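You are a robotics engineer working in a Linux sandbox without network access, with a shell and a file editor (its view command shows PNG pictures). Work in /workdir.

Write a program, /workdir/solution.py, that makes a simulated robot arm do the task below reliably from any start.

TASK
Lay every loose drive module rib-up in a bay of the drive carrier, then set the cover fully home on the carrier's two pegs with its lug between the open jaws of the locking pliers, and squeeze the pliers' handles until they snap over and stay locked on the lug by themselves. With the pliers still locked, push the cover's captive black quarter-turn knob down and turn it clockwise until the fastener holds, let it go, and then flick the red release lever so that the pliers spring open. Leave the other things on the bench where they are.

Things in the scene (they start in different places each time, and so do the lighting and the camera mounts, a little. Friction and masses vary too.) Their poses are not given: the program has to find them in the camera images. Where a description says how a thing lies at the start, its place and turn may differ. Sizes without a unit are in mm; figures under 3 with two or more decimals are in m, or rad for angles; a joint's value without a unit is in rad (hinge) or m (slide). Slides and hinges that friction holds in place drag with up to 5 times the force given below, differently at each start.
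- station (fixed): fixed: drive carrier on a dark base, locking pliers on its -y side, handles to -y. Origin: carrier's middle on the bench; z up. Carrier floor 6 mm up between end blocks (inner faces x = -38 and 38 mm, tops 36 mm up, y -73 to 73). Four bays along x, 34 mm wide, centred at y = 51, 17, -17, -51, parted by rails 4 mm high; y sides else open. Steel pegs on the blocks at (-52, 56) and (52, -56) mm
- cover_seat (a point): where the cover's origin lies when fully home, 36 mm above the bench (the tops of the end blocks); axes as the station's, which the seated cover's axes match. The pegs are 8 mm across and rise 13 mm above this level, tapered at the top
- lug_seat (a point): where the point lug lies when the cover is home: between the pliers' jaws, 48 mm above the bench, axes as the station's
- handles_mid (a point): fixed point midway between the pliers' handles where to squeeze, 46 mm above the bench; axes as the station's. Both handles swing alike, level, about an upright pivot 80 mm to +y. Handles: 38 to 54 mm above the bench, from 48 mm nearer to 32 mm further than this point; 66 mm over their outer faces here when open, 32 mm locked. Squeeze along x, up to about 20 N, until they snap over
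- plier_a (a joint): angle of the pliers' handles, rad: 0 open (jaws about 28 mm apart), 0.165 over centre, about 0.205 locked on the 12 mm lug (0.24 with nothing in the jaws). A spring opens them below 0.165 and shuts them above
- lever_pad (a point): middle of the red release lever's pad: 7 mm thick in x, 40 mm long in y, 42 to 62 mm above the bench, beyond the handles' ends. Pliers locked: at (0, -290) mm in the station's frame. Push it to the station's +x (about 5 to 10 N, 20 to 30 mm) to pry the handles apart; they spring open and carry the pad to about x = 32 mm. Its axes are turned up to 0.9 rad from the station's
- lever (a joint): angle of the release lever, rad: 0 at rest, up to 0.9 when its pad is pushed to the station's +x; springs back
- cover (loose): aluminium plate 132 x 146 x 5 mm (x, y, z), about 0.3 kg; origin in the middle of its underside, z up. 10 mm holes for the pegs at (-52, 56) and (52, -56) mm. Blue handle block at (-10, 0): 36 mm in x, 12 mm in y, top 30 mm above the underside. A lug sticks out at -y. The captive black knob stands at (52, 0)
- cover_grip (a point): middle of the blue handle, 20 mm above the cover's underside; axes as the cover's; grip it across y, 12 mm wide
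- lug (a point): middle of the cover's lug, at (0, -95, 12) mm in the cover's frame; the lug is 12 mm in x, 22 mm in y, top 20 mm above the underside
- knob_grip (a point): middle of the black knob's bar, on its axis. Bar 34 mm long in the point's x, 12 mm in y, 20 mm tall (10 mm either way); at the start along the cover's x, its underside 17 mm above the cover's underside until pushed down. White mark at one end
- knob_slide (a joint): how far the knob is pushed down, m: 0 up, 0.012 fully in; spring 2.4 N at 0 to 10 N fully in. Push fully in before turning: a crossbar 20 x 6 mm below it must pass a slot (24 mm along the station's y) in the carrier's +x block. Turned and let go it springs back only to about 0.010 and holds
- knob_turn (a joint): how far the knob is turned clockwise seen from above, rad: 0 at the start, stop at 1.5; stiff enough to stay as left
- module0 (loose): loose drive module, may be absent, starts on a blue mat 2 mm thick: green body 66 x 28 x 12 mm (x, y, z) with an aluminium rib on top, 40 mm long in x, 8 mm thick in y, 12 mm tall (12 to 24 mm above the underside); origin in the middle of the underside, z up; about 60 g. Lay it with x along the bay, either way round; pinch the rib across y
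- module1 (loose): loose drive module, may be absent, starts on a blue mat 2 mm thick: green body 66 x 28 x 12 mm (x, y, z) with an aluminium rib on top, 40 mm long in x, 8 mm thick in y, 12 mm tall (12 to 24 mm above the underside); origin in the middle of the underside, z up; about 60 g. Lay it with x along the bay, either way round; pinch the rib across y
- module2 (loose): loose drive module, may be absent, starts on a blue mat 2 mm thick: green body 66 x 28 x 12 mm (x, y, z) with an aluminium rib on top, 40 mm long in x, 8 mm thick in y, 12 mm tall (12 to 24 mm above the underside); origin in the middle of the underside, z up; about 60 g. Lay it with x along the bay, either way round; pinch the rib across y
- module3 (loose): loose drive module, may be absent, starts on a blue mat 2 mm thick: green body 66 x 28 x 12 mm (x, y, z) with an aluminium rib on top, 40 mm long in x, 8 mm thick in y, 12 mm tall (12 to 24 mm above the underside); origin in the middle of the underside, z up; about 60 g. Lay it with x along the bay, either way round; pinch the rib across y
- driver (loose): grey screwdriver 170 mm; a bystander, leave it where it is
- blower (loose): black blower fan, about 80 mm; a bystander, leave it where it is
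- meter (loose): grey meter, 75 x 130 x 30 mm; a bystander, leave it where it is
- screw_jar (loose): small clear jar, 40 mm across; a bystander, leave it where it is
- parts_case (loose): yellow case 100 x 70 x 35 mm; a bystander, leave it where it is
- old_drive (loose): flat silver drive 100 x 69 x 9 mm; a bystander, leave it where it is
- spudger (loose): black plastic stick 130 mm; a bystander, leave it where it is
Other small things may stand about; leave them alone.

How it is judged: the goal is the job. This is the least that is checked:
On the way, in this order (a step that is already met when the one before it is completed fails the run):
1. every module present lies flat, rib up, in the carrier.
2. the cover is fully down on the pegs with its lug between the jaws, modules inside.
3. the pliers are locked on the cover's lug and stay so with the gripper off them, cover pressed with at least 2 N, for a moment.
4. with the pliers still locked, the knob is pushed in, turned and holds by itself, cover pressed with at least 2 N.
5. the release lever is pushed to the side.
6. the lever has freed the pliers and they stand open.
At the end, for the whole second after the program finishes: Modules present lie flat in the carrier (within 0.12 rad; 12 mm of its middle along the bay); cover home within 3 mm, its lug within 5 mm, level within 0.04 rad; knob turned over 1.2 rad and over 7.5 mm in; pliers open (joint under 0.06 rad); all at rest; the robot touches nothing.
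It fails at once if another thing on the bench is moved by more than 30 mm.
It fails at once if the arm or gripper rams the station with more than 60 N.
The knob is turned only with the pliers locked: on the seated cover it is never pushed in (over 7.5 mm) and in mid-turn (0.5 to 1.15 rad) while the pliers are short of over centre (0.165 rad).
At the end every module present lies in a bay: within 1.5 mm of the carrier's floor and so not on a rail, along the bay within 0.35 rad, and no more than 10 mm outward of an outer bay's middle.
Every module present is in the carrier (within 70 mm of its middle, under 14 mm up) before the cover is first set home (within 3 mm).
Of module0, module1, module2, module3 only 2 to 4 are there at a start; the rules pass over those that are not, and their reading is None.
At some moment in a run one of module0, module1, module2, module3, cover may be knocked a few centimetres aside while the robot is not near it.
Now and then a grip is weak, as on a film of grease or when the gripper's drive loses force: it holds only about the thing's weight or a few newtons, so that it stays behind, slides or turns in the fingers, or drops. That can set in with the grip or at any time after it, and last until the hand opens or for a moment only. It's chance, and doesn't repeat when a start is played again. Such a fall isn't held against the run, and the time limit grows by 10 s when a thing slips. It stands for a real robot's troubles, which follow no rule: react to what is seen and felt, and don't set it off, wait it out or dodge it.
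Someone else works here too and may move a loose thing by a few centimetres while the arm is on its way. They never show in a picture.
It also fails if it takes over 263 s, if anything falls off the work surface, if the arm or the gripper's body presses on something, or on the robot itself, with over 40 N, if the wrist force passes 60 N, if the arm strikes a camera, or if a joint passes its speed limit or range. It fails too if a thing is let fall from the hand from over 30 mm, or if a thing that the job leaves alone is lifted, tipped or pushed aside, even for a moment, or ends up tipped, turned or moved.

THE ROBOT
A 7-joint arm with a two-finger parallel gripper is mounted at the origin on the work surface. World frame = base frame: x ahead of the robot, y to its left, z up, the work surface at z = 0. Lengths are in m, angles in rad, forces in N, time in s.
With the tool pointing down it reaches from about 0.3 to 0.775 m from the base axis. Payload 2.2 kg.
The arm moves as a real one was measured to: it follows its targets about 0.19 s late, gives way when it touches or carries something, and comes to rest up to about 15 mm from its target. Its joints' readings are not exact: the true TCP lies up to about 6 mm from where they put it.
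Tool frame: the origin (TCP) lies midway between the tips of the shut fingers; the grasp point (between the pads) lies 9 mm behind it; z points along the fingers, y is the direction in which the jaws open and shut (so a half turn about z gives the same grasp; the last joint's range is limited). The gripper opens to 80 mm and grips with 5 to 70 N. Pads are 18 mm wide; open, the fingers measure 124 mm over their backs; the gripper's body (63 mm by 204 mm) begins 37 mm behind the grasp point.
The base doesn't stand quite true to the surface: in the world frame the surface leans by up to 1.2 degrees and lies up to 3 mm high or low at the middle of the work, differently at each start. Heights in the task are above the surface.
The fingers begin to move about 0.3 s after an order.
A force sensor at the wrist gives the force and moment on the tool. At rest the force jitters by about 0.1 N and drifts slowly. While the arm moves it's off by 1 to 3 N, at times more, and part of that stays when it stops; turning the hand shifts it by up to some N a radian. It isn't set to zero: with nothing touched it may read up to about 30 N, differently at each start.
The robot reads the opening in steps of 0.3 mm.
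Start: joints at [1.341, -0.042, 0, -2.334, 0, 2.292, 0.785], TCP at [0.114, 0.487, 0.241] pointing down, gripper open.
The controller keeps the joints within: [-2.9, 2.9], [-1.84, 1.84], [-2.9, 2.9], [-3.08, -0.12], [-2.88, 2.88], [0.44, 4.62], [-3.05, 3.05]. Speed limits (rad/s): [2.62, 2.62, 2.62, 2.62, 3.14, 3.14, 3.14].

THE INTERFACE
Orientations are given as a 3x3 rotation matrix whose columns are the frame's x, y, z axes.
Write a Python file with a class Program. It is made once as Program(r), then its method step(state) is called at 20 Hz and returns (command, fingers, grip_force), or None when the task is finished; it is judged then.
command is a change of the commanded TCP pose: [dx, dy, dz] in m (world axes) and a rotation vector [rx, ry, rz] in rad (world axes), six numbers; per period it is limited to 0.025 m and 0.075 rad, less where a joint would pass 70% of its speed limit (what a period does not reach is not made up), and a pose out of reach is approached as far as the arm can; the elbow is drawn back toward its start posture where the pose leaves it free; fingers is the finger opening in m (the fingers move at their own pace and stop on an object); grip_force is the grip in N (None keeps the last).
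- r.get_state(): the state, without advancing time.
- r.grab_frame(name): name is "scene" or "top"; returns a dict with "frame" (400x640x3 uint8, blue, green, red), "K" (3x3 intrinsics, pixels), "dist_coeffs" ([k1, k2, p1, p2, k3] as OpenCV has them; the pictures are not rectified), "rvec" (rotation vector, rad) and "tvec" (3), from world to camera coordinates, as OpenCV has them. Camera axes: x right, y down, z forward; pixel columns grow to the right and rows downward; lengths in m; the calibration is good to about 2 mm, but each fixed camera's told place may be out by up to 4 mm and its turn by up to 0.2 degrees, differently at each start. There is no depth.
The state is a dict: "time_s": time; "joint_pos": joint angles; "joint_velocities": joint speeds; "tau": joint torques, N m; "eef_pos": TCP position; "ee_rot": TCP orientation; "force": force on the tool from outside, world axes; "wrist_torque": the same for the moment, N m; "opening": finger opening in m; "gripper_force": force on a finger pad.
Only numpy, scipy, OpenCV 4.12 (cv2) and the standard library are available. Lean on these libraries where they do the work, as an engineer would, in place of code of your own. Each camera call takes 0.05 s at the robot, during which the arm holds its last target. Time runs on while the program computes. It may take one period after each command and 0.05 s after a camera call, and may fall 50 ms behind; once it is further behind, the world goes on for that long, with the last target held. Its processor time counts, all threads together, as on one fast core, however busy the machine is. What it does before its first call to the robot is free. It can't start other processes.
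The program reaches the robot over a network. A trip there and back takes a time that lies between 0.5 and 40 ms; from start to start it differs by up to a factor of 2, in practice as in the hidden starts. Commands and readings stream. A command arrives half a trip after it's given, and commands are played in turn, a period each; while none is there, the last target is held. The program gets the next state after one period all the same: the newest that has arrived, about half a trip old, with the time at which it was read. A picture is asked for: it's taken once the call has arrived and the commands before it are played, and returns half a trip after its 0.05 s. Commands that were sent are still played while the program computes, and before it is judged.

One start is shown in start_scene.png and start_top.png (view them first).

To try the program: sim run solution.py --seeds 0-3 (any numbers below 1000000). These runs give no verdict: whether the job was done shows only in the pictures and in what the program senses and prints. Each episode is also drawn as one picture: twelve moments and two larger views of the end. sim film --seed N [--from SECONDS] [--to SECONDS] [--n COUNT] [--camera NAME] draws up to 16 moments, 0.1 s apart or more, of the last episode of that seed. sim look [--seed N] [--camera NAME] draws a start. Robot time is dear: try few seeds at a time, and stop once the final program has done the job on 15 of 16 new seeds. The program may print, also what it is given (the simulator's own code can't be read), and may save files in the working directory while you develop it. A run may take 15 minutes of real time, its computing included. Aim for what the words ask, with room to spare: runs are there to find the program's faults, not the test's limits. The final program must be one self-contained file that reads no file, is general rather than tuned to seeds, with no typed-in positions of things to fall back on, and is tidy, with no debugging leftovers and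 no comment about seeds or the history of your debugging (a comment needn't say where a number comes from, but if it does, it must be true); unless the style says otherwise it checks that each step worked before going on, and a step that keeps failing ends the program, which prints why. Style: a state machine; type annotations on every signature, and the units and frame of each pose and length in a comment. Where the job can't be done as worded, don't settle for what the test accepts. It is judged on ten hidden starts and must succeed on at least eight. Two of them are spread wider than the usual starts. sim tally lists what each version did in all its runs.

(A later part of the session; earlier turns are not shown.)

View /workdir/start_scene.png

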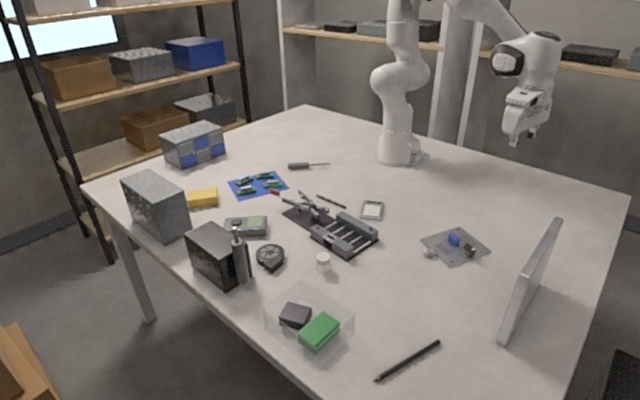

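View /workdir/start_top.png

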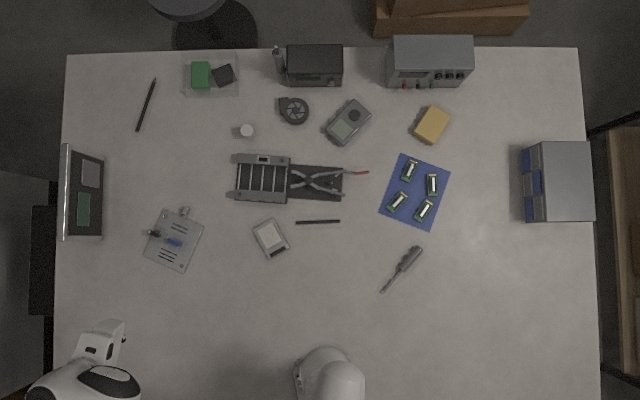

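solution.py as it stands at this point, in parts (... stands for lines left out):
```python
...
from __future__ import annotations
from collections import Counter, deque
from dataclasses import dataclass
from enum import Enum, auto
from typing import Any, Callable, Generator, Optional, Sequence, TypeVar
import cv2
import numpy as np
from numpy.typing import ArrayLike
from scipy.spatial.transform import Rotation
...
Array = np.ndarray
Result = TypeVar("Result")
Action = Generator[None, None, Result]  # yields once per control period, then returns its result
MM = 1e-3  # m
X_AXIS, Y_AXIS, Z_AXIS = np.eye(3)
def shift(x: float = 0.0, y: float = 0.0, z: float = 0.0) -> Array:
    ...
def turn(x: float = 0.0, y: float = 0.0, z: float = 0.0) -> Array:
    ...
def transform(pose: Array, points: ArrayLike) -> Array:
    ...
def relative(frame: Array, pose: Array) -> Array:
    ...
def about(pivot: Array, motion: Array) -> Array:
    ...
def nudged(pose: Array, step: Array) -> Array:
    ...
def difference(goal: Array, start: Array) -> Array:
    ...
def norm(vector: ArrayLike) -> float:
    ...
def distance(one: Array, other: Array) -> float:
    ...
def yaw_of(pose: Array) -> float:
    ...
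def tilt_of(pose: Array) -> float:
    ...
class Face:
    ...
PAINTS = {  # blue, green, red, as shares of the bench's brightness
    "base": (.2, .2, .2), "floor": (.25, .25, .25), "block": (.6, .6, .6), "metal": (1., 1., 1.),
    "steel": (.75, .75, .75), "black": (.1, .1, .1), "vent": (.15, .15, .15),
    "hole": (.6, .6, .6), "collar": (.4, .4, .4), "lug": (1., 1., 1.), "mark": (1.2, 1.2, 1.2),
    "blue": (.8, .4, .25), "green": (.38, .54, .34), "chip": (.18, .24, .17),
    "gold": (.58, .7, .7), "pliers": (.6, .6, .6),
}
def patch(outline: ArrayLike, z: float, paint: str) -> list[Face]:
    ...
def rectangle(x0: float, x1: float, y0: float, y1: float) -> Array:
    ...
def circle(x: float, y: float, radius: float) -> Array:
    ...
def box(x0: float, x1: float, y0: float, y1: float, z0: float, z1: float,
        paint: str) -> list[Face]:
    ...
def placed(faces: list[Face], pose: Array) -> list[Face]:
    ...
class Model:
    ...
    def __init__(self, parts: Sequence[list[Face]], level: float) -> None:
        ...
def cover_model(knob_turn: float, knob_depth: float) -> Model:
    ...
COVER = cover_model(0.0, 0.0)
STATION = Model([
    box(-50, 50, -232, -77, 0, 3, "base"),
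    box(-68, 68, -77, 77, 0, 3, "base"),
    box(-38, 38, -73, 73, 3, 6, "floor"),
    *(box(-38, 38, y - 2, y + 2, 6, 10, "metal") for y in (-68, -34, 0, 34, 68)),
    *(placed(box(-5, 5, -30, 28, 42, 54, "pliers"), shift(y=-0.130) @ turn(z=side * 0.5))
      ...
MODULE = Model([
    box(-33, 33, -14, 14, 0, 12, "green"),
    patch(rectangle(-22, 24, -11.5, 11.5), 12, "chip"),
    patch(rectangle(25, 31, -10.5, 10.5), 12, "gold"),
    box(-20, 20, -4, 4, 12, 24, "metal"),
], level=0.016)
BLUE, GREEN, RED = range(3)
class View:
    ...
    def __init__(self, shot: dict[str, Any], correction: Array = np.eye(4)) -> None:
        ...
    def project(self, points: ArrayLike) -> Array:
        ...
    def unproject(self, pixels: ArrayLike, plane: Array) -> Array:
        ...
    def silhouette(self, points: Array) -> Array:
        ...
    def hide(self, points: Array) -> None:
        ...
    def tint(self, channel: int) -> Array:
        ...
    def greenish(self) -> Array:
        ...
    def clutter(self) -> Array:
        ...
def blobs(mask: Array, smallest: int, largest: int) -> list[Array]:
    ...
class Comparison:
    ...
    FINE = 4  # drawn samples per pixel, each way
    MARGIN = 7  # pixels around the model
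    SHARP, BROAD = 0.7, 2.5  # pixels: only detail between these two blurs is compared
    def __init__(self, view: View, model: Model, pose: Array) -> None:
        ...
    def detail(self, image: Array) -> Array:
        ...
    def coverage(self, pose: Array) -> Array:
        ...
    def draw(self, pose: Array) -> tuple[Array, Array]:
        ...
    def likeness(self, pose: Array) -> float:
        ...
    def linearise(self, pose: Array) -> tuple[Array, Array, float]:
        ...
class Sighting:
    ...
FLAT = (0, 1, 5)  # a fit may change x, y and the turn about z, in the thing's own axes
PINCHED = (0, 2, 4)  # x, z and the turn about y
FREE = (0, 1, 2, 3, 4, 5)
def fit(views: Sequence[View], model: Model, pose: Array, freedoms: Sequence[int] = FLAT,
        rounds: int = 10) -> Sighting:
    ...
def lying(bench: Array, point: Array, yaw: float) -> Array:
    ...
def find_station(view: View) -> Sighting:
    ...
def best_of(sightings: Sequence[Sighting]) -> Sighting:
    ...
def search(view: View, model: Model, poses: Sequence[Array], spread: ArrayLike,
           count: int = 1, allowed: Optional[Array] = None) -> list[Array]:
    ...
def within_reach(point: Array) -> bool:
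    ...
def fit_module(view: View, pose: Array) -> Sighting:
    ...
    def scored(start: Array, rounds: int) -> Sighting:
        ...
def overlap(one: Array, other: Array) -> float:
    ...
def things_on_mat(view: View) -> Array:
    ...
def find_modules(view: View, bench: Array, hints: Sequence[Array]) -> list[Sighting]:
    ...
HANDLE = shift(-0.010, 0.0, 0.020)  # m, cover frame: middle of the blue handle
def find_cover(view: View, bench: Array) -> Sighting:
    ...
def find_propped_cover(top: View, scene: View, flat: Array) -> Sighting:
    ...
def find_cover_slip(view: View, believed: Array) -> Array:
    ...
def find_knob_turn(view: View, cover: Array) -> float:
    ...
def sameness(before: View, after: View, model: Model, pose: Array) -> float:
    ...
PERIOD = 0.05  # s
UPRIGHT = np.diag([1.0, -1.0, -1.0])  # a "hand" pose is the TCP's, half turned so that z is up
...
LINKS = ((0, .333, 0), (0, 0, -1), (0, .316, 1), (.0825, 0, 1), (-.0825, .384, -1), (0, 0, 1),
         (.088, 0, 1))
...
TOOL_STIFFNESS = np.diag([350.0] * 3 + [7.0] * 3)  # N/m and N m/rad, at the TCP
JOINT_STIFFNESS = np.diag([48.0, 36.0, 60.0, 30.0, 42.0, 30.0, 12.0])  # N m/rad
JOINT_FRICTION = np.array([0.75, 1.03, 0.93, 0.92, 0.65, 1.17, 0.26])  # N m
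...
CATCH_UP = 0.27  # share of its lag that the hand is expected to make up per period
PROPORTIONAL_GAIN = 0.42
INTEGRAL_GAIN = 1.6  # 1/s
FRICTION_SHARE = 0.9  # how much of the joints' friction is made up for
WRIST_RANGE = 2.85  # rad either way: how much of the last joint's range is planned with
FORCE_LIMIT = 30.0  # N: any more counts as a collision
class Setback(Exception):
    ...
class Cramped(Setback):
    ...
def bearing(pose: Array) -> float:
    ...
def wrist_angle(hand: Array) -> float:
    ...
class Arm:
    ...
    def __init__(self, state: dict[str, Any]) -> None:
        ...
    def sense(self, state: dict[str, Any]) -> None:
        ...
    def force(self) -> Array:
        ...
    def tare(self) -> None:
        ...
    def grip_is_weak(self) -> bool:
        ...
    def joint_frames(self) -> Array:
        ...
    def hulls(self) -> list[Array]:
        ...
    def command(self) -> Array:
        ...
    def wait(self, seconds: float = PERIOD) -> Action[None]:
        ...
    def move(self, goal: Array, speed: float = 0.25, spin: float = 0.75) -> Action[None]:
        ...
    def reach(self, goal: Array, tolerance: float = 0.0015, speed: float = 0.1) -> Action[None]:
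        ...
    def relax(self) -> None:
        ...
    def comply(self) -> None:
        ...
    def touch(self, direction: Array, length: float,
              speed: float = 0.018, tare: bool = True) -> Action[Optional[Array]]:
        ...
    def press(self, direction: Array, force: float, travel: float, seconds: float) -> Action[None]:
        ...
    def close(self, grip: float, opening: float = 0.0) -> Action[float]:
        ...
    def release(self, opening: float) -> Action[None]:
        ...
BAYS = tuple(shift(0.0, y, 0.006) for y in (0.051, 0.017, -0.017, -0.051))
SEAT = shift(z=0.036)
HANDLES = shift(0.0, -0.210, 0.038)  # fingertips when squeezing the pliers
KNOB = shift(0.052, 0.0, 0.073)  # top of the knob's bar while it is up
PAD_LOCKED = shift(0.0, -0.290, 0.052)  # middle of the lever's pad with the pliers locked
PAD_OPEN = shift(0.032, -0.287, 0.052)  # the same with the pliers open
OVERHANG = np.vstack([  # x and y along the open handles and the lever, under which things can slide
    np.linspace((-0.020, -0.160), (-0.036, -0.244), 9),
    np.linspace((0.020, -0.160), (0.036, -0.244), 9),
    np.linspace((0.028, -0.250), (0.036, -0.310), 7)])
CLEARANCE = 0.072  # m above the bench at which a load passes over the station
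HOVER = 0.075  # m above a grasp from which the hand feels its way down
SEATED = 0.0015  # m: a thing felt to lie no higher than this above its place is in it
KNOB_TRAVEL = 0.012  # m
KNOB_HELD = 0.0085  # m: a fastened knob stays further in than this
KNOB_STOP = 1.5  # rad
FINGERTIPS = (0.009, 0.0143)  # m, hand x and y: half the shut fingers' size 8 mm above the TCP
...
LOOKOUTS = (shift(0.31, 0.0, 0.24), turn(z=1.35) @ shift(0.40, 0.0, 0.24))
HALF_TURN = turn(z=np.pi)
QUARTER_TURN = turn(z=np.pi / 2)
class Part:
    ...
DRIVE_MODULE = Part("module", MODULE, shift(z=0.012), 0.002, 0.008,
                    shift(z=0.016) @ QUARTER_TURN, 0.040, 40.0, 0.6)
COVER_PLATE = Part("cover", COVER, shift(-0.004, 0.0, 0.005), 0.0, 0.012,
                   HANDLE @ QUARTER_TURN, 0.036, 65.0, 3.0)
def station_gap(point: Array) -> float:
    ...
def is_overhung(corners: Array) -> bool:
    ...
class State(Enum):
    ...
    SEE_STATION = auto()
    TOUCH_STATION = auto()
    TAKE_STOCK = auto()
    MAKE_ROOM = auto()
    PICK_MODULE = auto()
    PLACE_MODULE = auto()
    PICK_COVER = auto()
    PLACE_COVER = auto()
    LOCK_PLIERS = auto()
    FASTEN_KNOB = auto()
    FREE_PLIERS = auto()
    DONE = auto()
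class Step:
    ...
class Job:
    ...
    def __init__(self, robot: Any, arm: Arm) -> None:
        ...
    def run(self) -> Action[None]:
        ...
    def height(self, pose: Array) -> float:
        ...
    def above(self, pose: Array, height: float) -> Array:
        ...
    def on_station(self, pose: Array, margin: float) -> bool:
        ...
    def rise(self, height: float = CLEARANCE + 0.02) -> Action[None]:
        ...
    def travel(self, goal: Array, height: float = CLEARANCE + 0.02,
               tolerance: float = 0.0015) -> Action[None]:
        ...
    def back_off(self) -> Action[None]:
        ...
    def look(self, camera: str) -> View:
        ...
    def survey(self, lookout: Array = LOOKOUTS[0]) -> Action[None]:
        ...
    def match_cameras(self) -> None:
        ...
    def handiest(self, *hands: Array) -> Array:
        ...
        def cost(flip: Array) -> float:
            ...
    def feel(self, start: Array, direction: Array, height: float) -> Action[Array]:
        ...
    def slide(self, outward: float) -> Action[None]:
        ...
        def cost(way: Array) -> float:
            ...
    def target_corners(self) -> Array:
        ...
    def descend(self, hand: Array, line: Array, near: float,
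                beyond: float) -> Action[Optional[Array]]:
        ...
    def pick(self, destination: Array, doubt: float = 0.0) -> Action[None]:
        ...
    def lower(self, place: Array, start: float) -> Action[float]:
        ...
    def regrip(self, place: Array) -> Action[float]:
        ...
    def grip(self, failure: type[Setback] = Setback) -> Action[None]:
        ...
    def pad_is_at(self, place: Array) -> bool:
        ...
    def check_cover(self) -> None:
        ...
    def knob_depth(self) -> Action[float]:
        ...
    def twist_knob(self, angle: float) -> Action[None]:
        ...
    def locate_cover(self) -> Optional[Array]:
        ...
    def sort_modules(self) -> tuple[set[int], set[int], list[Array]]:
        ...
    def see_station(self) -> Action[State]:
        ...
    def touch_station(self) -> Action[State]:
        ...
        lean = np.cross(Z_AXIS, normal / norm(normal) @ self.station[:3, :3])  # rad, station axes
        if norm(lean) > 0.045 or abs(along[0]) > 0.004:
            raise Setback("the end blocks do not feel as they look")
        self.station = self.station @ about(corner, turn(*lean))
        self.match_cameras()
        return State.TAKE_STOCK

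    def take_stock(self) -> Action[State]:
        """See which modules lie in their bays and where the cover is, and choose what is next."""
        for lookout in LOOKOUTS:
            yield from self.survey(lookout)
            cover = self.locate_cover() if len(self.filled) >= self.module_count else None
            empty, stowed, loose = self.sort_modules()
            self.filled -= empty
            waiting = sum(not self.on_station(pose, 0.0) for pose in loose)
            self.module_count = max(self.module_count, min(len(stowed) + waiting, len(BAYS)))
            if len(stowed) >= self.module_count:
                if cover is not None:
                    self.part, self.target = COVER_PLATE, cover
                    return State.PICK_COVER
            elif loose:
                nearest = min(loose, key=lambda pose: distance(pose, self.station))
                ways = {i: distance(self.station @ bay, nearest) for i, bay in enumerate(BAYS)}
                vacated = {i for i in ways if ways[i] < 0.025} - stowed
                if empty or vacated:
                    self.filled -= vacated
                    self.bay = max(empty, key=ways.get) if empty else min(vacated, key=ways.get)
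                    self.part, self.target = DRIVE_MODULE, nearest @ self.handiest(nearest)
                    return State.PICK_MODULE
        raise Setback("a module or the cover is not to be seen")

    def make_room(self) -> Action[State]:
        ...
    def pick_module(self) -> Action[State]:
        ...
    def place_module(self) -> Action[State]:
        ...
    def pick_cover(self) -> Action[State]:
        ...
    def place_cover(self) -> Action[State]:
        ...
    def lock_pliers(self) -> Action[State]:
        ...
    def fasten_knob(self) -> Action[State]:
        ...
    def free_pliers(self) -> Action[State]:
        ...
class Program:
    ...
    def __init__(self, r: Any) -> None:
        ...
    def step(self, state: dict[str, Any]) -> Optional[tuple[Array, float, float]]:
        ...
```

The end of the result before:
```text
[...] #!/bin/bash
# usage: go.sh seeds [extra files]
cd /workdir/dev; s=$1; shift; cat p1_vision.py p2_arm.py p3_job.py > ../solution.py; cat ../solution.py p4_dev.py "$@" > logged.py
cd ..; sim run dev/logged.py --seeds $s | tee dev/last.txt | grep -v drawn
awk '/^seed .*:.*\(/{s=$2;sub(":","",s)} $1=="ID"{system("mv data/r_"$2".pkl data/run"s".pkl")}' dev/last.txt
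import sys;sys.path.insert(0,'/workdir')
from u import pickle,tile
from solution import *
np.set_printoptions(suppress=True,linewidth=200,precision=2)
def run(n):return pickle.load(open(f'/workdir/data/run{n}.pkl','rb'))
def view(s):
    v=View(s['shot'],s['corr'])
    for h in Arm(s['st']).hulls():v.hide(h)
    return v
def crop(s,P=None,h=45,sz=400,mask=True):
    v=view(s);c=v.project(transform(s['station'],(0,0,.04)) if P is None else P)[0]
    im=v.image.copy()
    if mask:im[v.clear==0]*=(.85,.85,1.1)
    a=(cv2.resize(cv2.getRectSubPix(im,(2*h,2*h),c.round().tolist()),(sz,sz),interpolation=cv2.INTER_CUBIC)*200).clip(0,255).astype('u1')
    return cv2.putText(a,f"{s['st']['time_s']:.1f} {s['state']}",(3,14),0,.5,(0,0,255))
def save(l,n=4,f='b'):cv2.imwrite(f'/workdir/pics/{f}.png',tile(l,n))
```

```bash
cd /workdir; python3 - <<'E'
import re,cv2,numpy as np
fs=re.findall(r'/workdir/pics/film_\d+_\d+.png',open('dev/v1.txt').read()+open('dev/v2.txt').read())
print(fs)
ims=[]
for f in fs:
    im=cv2.imread(f)[800:1000,130:510]
    im=cv2.resize(im,None,fx=2,fy=2,interpolation=cv2.INTER_CUBIC)
    im=np.clip(im*(190/np.median(im)),0,255).astype('u1')
    cv2.putText(im,f[-7:-4],(5,25),0,.8,(0,0,255),2);ims.append(im)
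for k in range(2):
    s=ims[8*k:8*k+8]
    cv2.imwrite(f'pics/end{k}.png',np.vstack([np.hstack(s[i:i+2]) for i in range(0,8,2)]))
E
sim tally | tail -40
```

View /workdir/pics/end0.png

View /workdir/pics/end1.png

```text
['/workdir/pics/film_111_400.png', '/workdir/pics/film_111_401.png', '/workdir/pics/film_111_402.png', '/workdir/pics/film_111_403.png', '/workdir/pics/film_111_404.png', '/workdir/pics/film_111_405.png', '/workdir/pics/film_116_406.png', '/workdir/pics/film_116_407.png', '/workdir/pics/film_116_408.png', '/workdir/pics/film_116_409.png', '/workdir/pics/film_116_410.png', '/workdir/pics/film_121_411.png', '/workdir/pics/film_121_412.png', '/workdir/pics/film_121_413.png', '/workdir/pics/film_121_414.png', '/workdir/pics/film_121_415.png']
versions 1-13: 30 runs
version 14, dev/logged.py: 1 runs, on seeds 1; peak wrist force 19 N, highest fall 0 mm, largest shift of a thing to be left alone 0 mm
version 15, solution.py: 8 runs, on seeds 100-107; peak wrist force 36 N, highest fall 23 mm, largest shift of a thing to be left alone 8 mm
version 16, dev/logged.py: 2 runs, on seeds 100,106; peak wrist force 41 N, highest fall 0 mm, largest shift of a thing to be left alone 0 mm
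version 17, dev/logged.py: 1 runs, on seeds 100; peak wrist force 13 N, highest fall 0 mm, largest shift of a thing to be left alone 0 mm
version 18, dev/probe.py: 36 runs, on seeds 200-235; peak wrist force 0 N, highest fall 0 mm, largest shift of a thing to be left alone 0 mm
version 19, dev/logged.py: 3 runs, on seeds 208,218,228; peak wrist force 20 N, highest fall 0 mm, largest shift of a thing to be left alone 0 mm
version 20, solution.py: 16 runs, on seeds 300-315; peak wrist force 48 N, highest fall 0 mm, largest shift of a thing to be left alone 0 mm
version 21, dev/logged.py: 1 runs, on seeds 309; peak wrist force 48 N, highest fall 0 mm, largest shift of a thing to be left alone 0 mm
version 22, dev/logged.py: 2 runs, on seeds 312,315; peak wrist force 32 N, highest fall 0 mm, largest shift of a thing to be left alone 0 mm
version 23, dev/logged.py: 2 runs, on seeds 312,315; peak wrist force 16 N, highest fall 0 mm, largest shift of a thing to be left alone 0 mm
version 24, dev/logged.py: 1 runs, on seeds 301; peak wrist force 17 N, highest fall 1 mm, largest shift of a thing to be left alone 0 mm
version 25, solution.py as it stands: 18 runs, on seeds 100,312,400-415; peak wrist force 20 N, highest fall 1 mm, largest shift of a thing to be left alone 0 mm
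```

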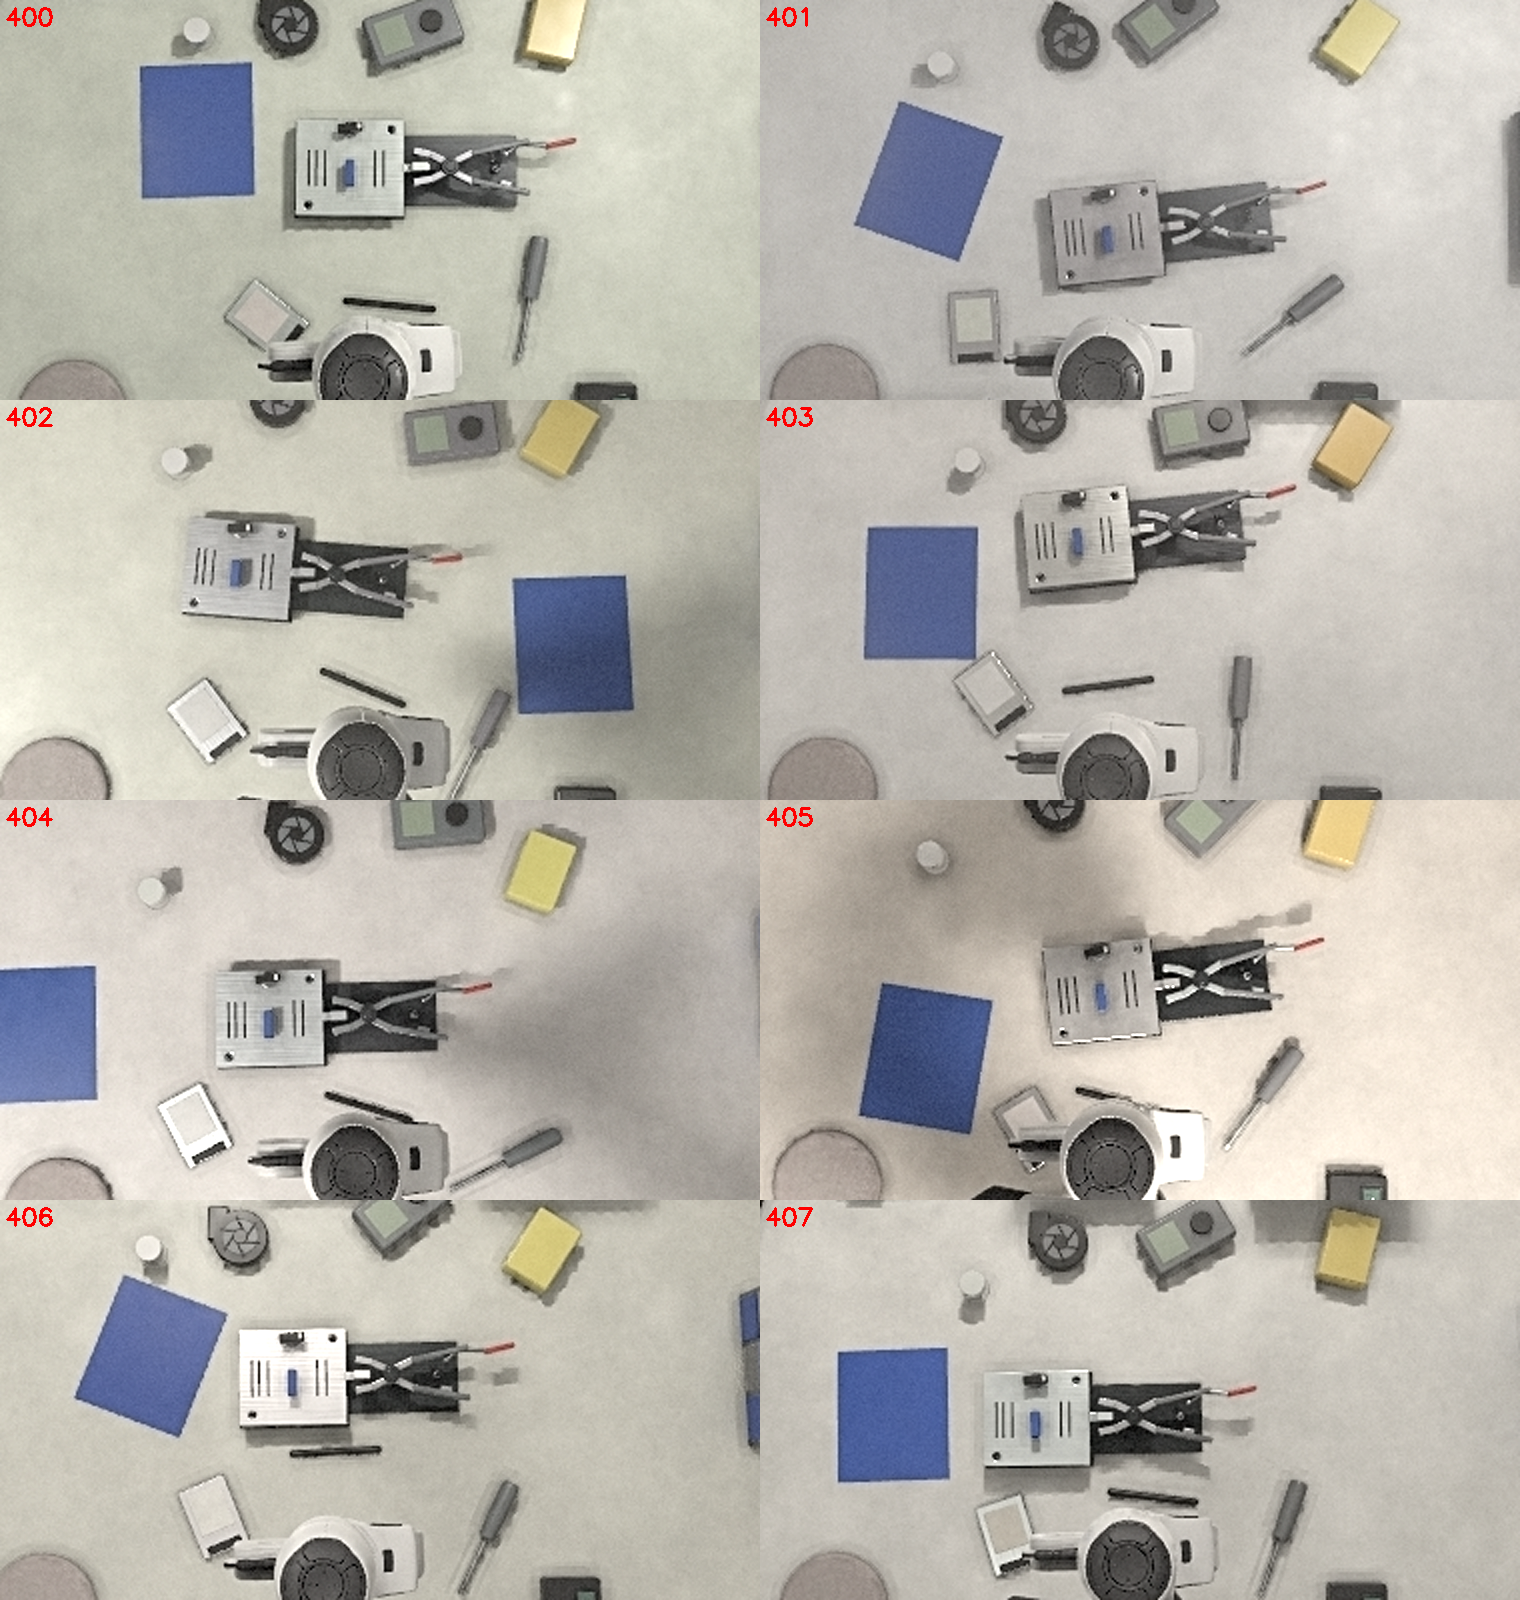

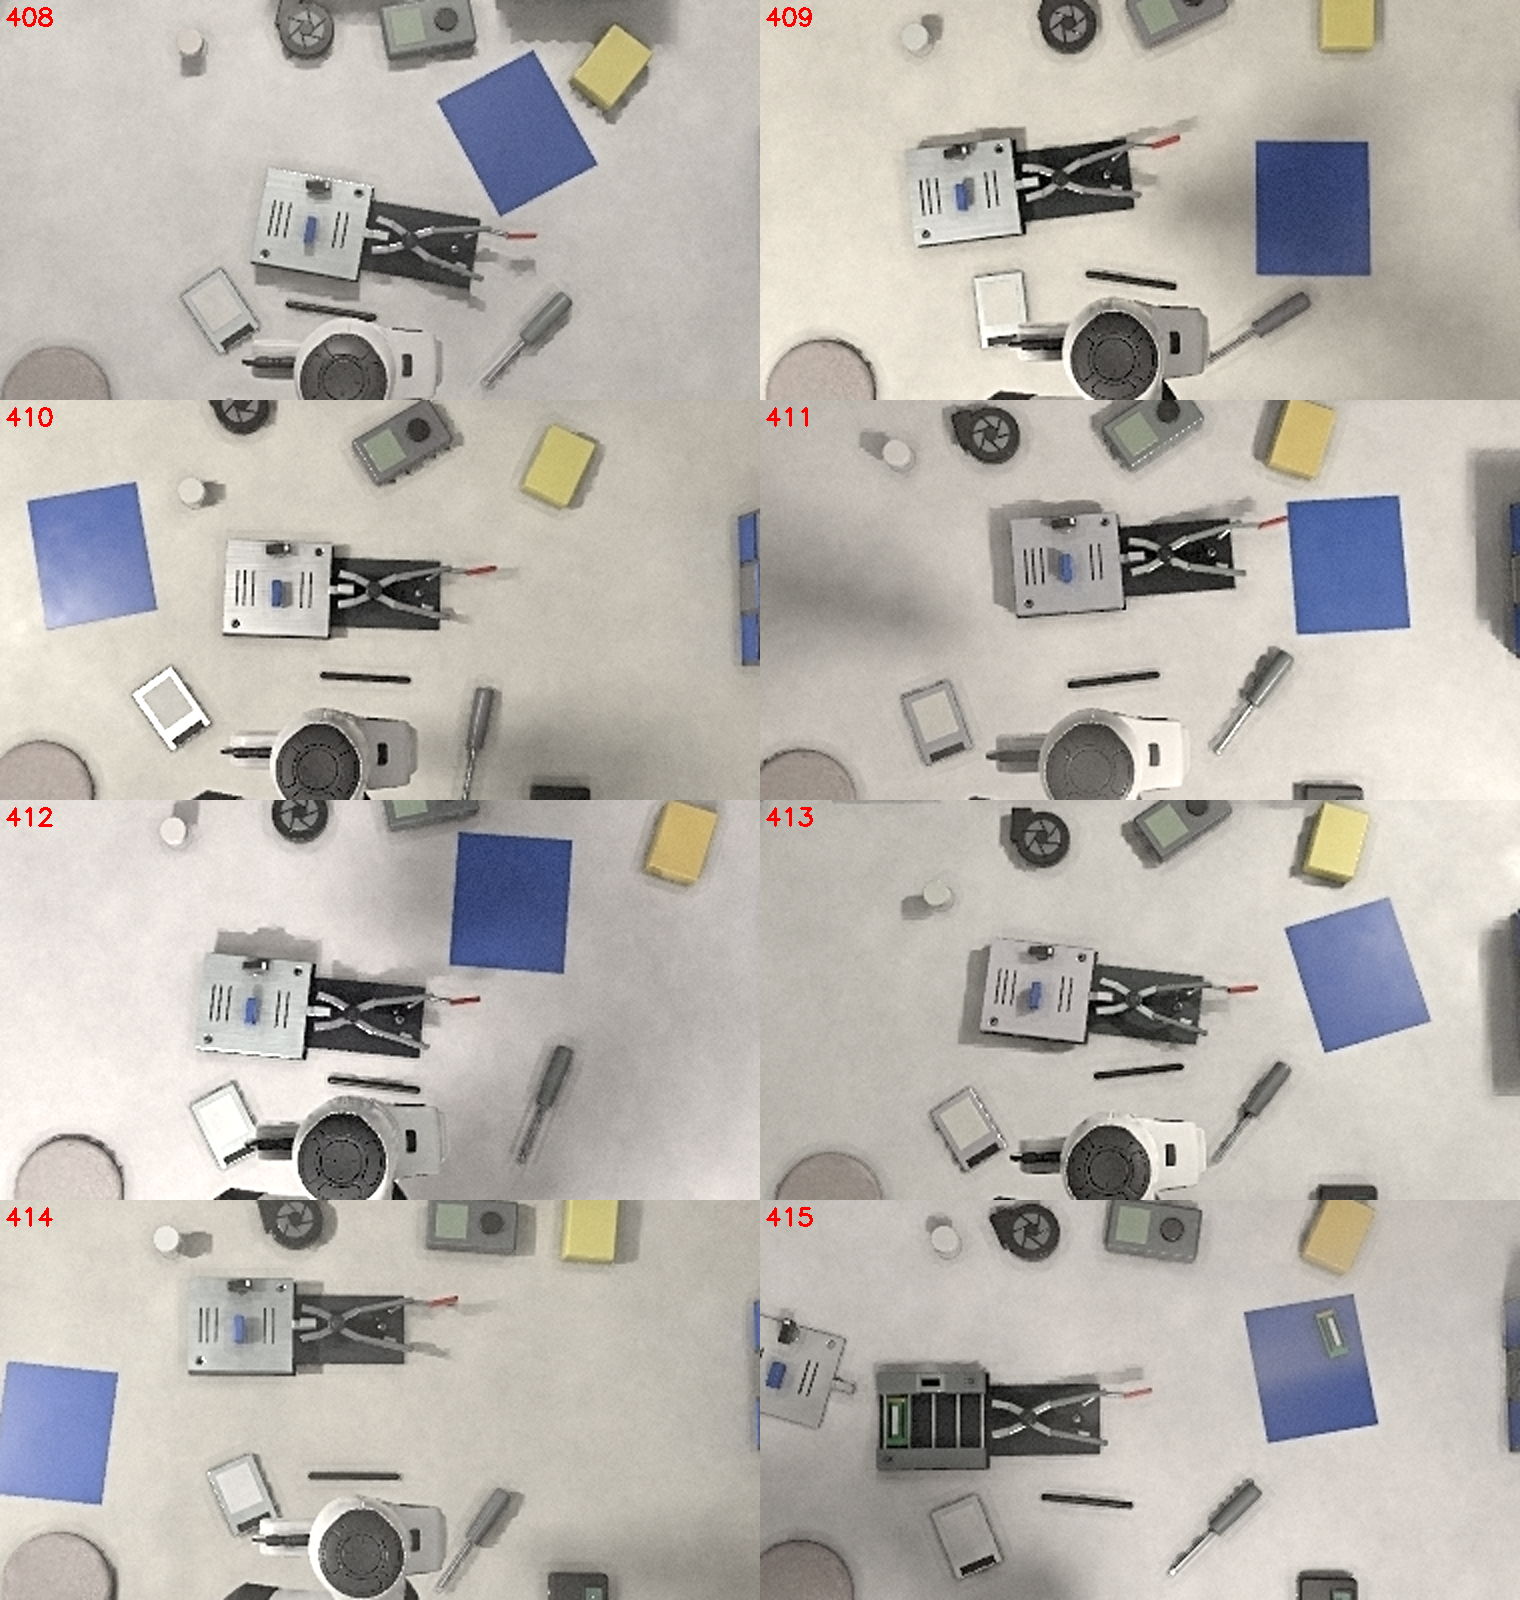

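```bash
cd /workdir; md5sum solution.py; python3 - <<'E'
import ast,re,cv2,numpy as np
src=open('solution.py').read();t=ast.parse(src)
for n in ast.walk(t):
    if isinstance(n,ast.FunctionDef):
        a=n.args
        miss=[x.arg for x in a.args+a.kwonlyargs+[v for v in (a.vararg,a.kwarg) if v] if x.annotation is None and x.arg!='self']
        if miss or n.returns is None:print('unannotated',n.name,miss)
names=[n.name for n in ast.walk(t) if isinstance(n,(ast.FunctionDef,ast.ClassDef))]+re.findall(r'^([A-Z_]+) =',src,re.M)
print('used once:',[n for n in names if len(re.findall(r'\b'+n+r'\b',src))<2])
print('max line',max(map(len,src.splitlines())),'lines',len(src.splitlines()))
fs=['111_404','116_410','121_414','116_406']
ims=[cv2.putText(cv2.imread(f'pics/film_{f}.png')[675:,:600].copy(),f[-3:],(200,25),0,.8,(0,0,255),2) for f in fs]
cv2.imwrite('pics/end2.png',np.vstack([np.hstack(ims[:2]),np.hstack(ims[2:])]))
E
grep -nEi 'seed|debug|todo|pickle|open\(|imwrite|print\(' solution.py; grep -n -A48 'def take_stock' solution.py; grep -v drawn dev/v1.txt
```

View /workdir/pics/end2.png

```text
ed6af15ff6770445a79ecaf664b3d88c  solution.py
used once: ['Program']
max line 100 lines 1480
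976:                print(f"{self.arm.state['time_s']:.1f} s, {self.state.name}: {setback}")
979:                    print(f"Giving up: {self.state.name} failed {step.tries} times ({setback}).")
982:        print(f"Job done with {self.module_count} modules.")
1283:    def take_stock(self) -> Action[State]:
1284-        """See which modules lie in their bays and where the cover is, and choose what is next."""
1285-        for lookout in LOOKOUTS:
1286-            yield from self.survey(lookout)
1287-            cover = self.locate_cover() if len(self.filled) >= self.module_count else None
1288-            empty, stowed, loose = self.sort_modules()
1289-            self.filled -= empty
1290-            waiting = sum(not self.on_station(pose, 0.0) for pose in loose)
1291-            self.module_count = max(self.module_count, min(len(stowed) + waiting, len(BAYS)))
1292-            if len(stowed) >= self.module_count:
1293-                if cover is not None:
1294-                    self.part, self.target = COVER_PLATE, cover
1295-                    return State.PICK_COVER
1296-            elif loose:
1297-                nearest = min(loose, key=lambda pose: distance(pose, self.station))
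1298-                ways = {i: distance(self.station @ bay, nearest) for i, bay in enumerate(BAYS)}
1299-                vacated = {i for i in ways if ways[i] < 0.025} - stowed
1300-                if empty or vacated:
1301-                    self.filled -= vacated
1302-                    self.bay = max(empty, key=ways.get) if empty else min(vacated, key=ways.get)
1303-                    self.part, self.target = DRIVE_MODULE, nearest @ self.handiest(nearest)
1304-                    return State.PICK_MODULE
1305-        raise Setback("a module or the cover is not to be seen")
1306-
1307-    def make_room(self) -> Action[State]:
1308-        """Pinch the target with the hand turned across, and slide it to where there is room."""
1309-        arm, part = self.arm, self.part
1310-        if distance(self.target, self.station) < 0.1:
1311-            raise Setback(f"the {part.name} cannot be slid off the carrier")
1312-        hand = self.target @ part.crosswise
1313-        hand = hand @ self.handiest(hand)
1314-        arm.fingers = part.length + 0.014
1315-        yield from self.travel(hand @ shift(z=HOVER))
1316-        yield from self.descend(hand, hand[:3, 2], 0.015, 0.0)
1317-        if abs((yield from arm.close(part.grip)) - part.length) > 0.003:
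1318-            raise Setback(f"the {part.name} cannot be pinched by its ends either")
1319-        yield from self.slide(0.03 if self.on_station(self.target, 0.18) else -0.055)
1320-        yield from arm.touch(-hand[:3, 2], 0.012)
1321-        yield from arm.release(part.length + 0.014)
1322-        return State.TAKE_STOCK
1323-
1324-    def pick_module(self) -> Action[State]:
1325-        """Lift the chosen module by its rib."""
1326-        doubt = 0.055 if self.on_station(self.target, 0.015) else 0.0  # m
1327-        yield from self.pick(self.station @ BAYS[self.bay], doubt)
1328-        return State.PLACE_MODULE
1329-
1330-    def place_module(self) -> Action[State]:
1331-        """Lower the module into its bay until it is felt to lie on the floor."""
seed 400: ran (162.52 s, 2.33 s of it while the program computed)
  peaks (forces smoothed over 0.04 s; joint_speed as a share of its limit): {'wrist_N': 19.18, 'joint_speed': 0.57}; upsets: ['module2 knocked at 65.6 s']
  printed:
    Job done with 4 modules.
seed 401: ran (162.52 s, 2.45 s of it while the program computed)
  peaks (forces smoothed over 0.04 s; joint_speed as a share of its limit): {'wrist_N': 19.47, 'joint_speed': 0.53}; upsets: ['cover was moved 19 mm at 103.2 s']
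  printed:
    104.6 s, PICK_COVER: the cover has been moved
    Job done with 4 modules.
seed 402: ran (158.03 s, 2.04 s of it while the program computed)
  peaks (forces smoothed over 0.04 s; joint_speed as a share of its limit): {'wrist_N': 18.91, 'joint_speed': 0.54}; upsets: ['cover was moved 20 mm at 1.7 s']
  printed:
    Job done with 4 modules.
seed 403: ran (157.54 s, 2.59 s of it while the program computed)
  peaks (forces smoothed over 0.04 s; joint_speed as a share of its limit): {'wrist_N': 19.47, 'joint_speed': 0.57}; upsets: ['module0 knocked at 7.3 s', 'cover was moved 28 mm at 97.5 s']
  printed:
    70.9 s, PICK_MODULE: the grip is too weak to carry the module
    99.0 s, PICK_COVER: the cover has been moved
    Job done with 3 modules.
seed 404: ran (165.02 s, 2.86 s of it while the program computed)
  peaks (forces smoothed over 0.04 s; joint_speed as a share of its limit): {'wrist_N': 20.09, 'joint_speed': 0.65}; upsets: ['module1 knocked at 55.9 s', 'cover was moved 27 mm at 105.1 s']
  printed:
    106.6 s, PICK_COVER: the cover has been moved
    Job done with 4 modules.
seed 405: ran (122.57 s, 1.29 s of it while the program computed)
  peaks (forces smoothed over 0.04 s; joint_speed as a share of its limit): {'wrist_N': 20.11, 'joint_speed': 0.54}; upsets: ['cover knocked at 53.6 s']
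  printed:
    Job done with 2 modules.
6 run
```

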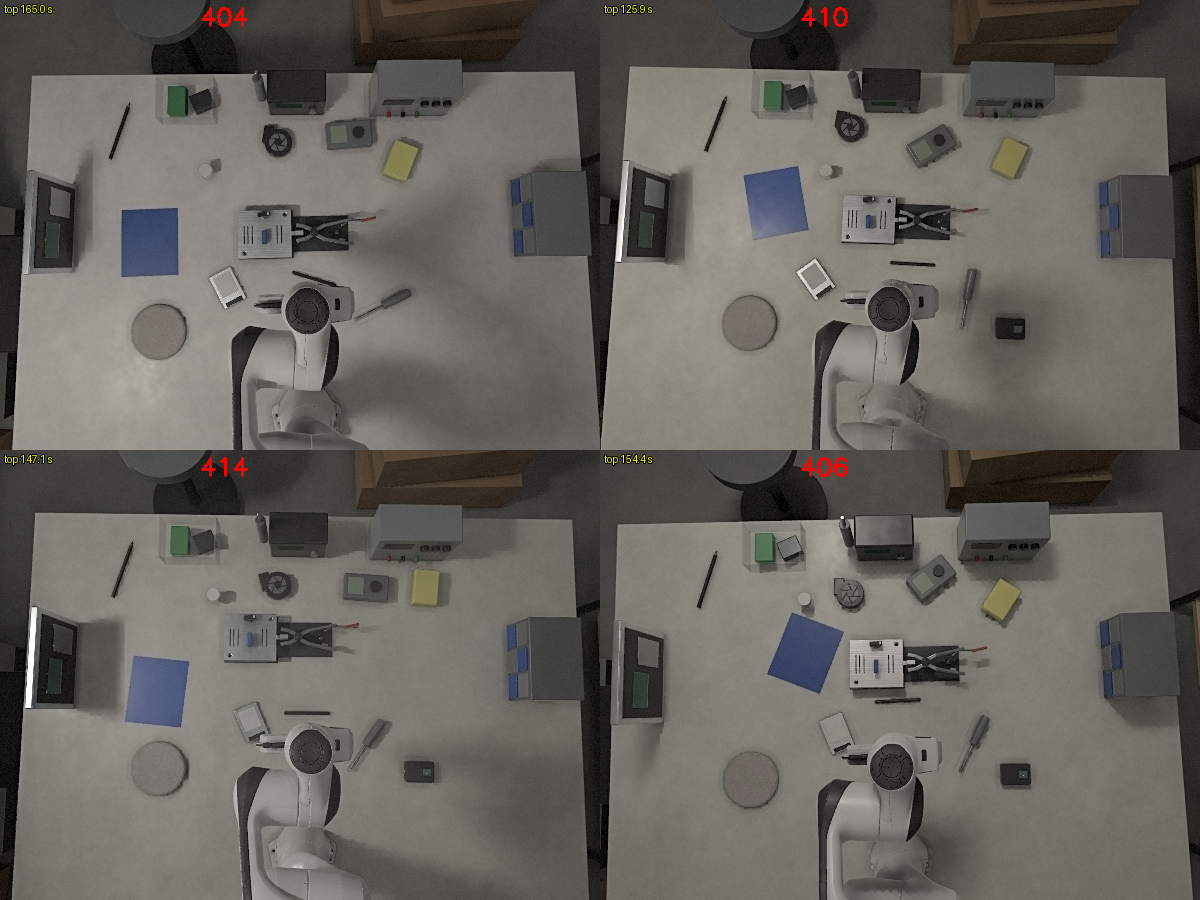

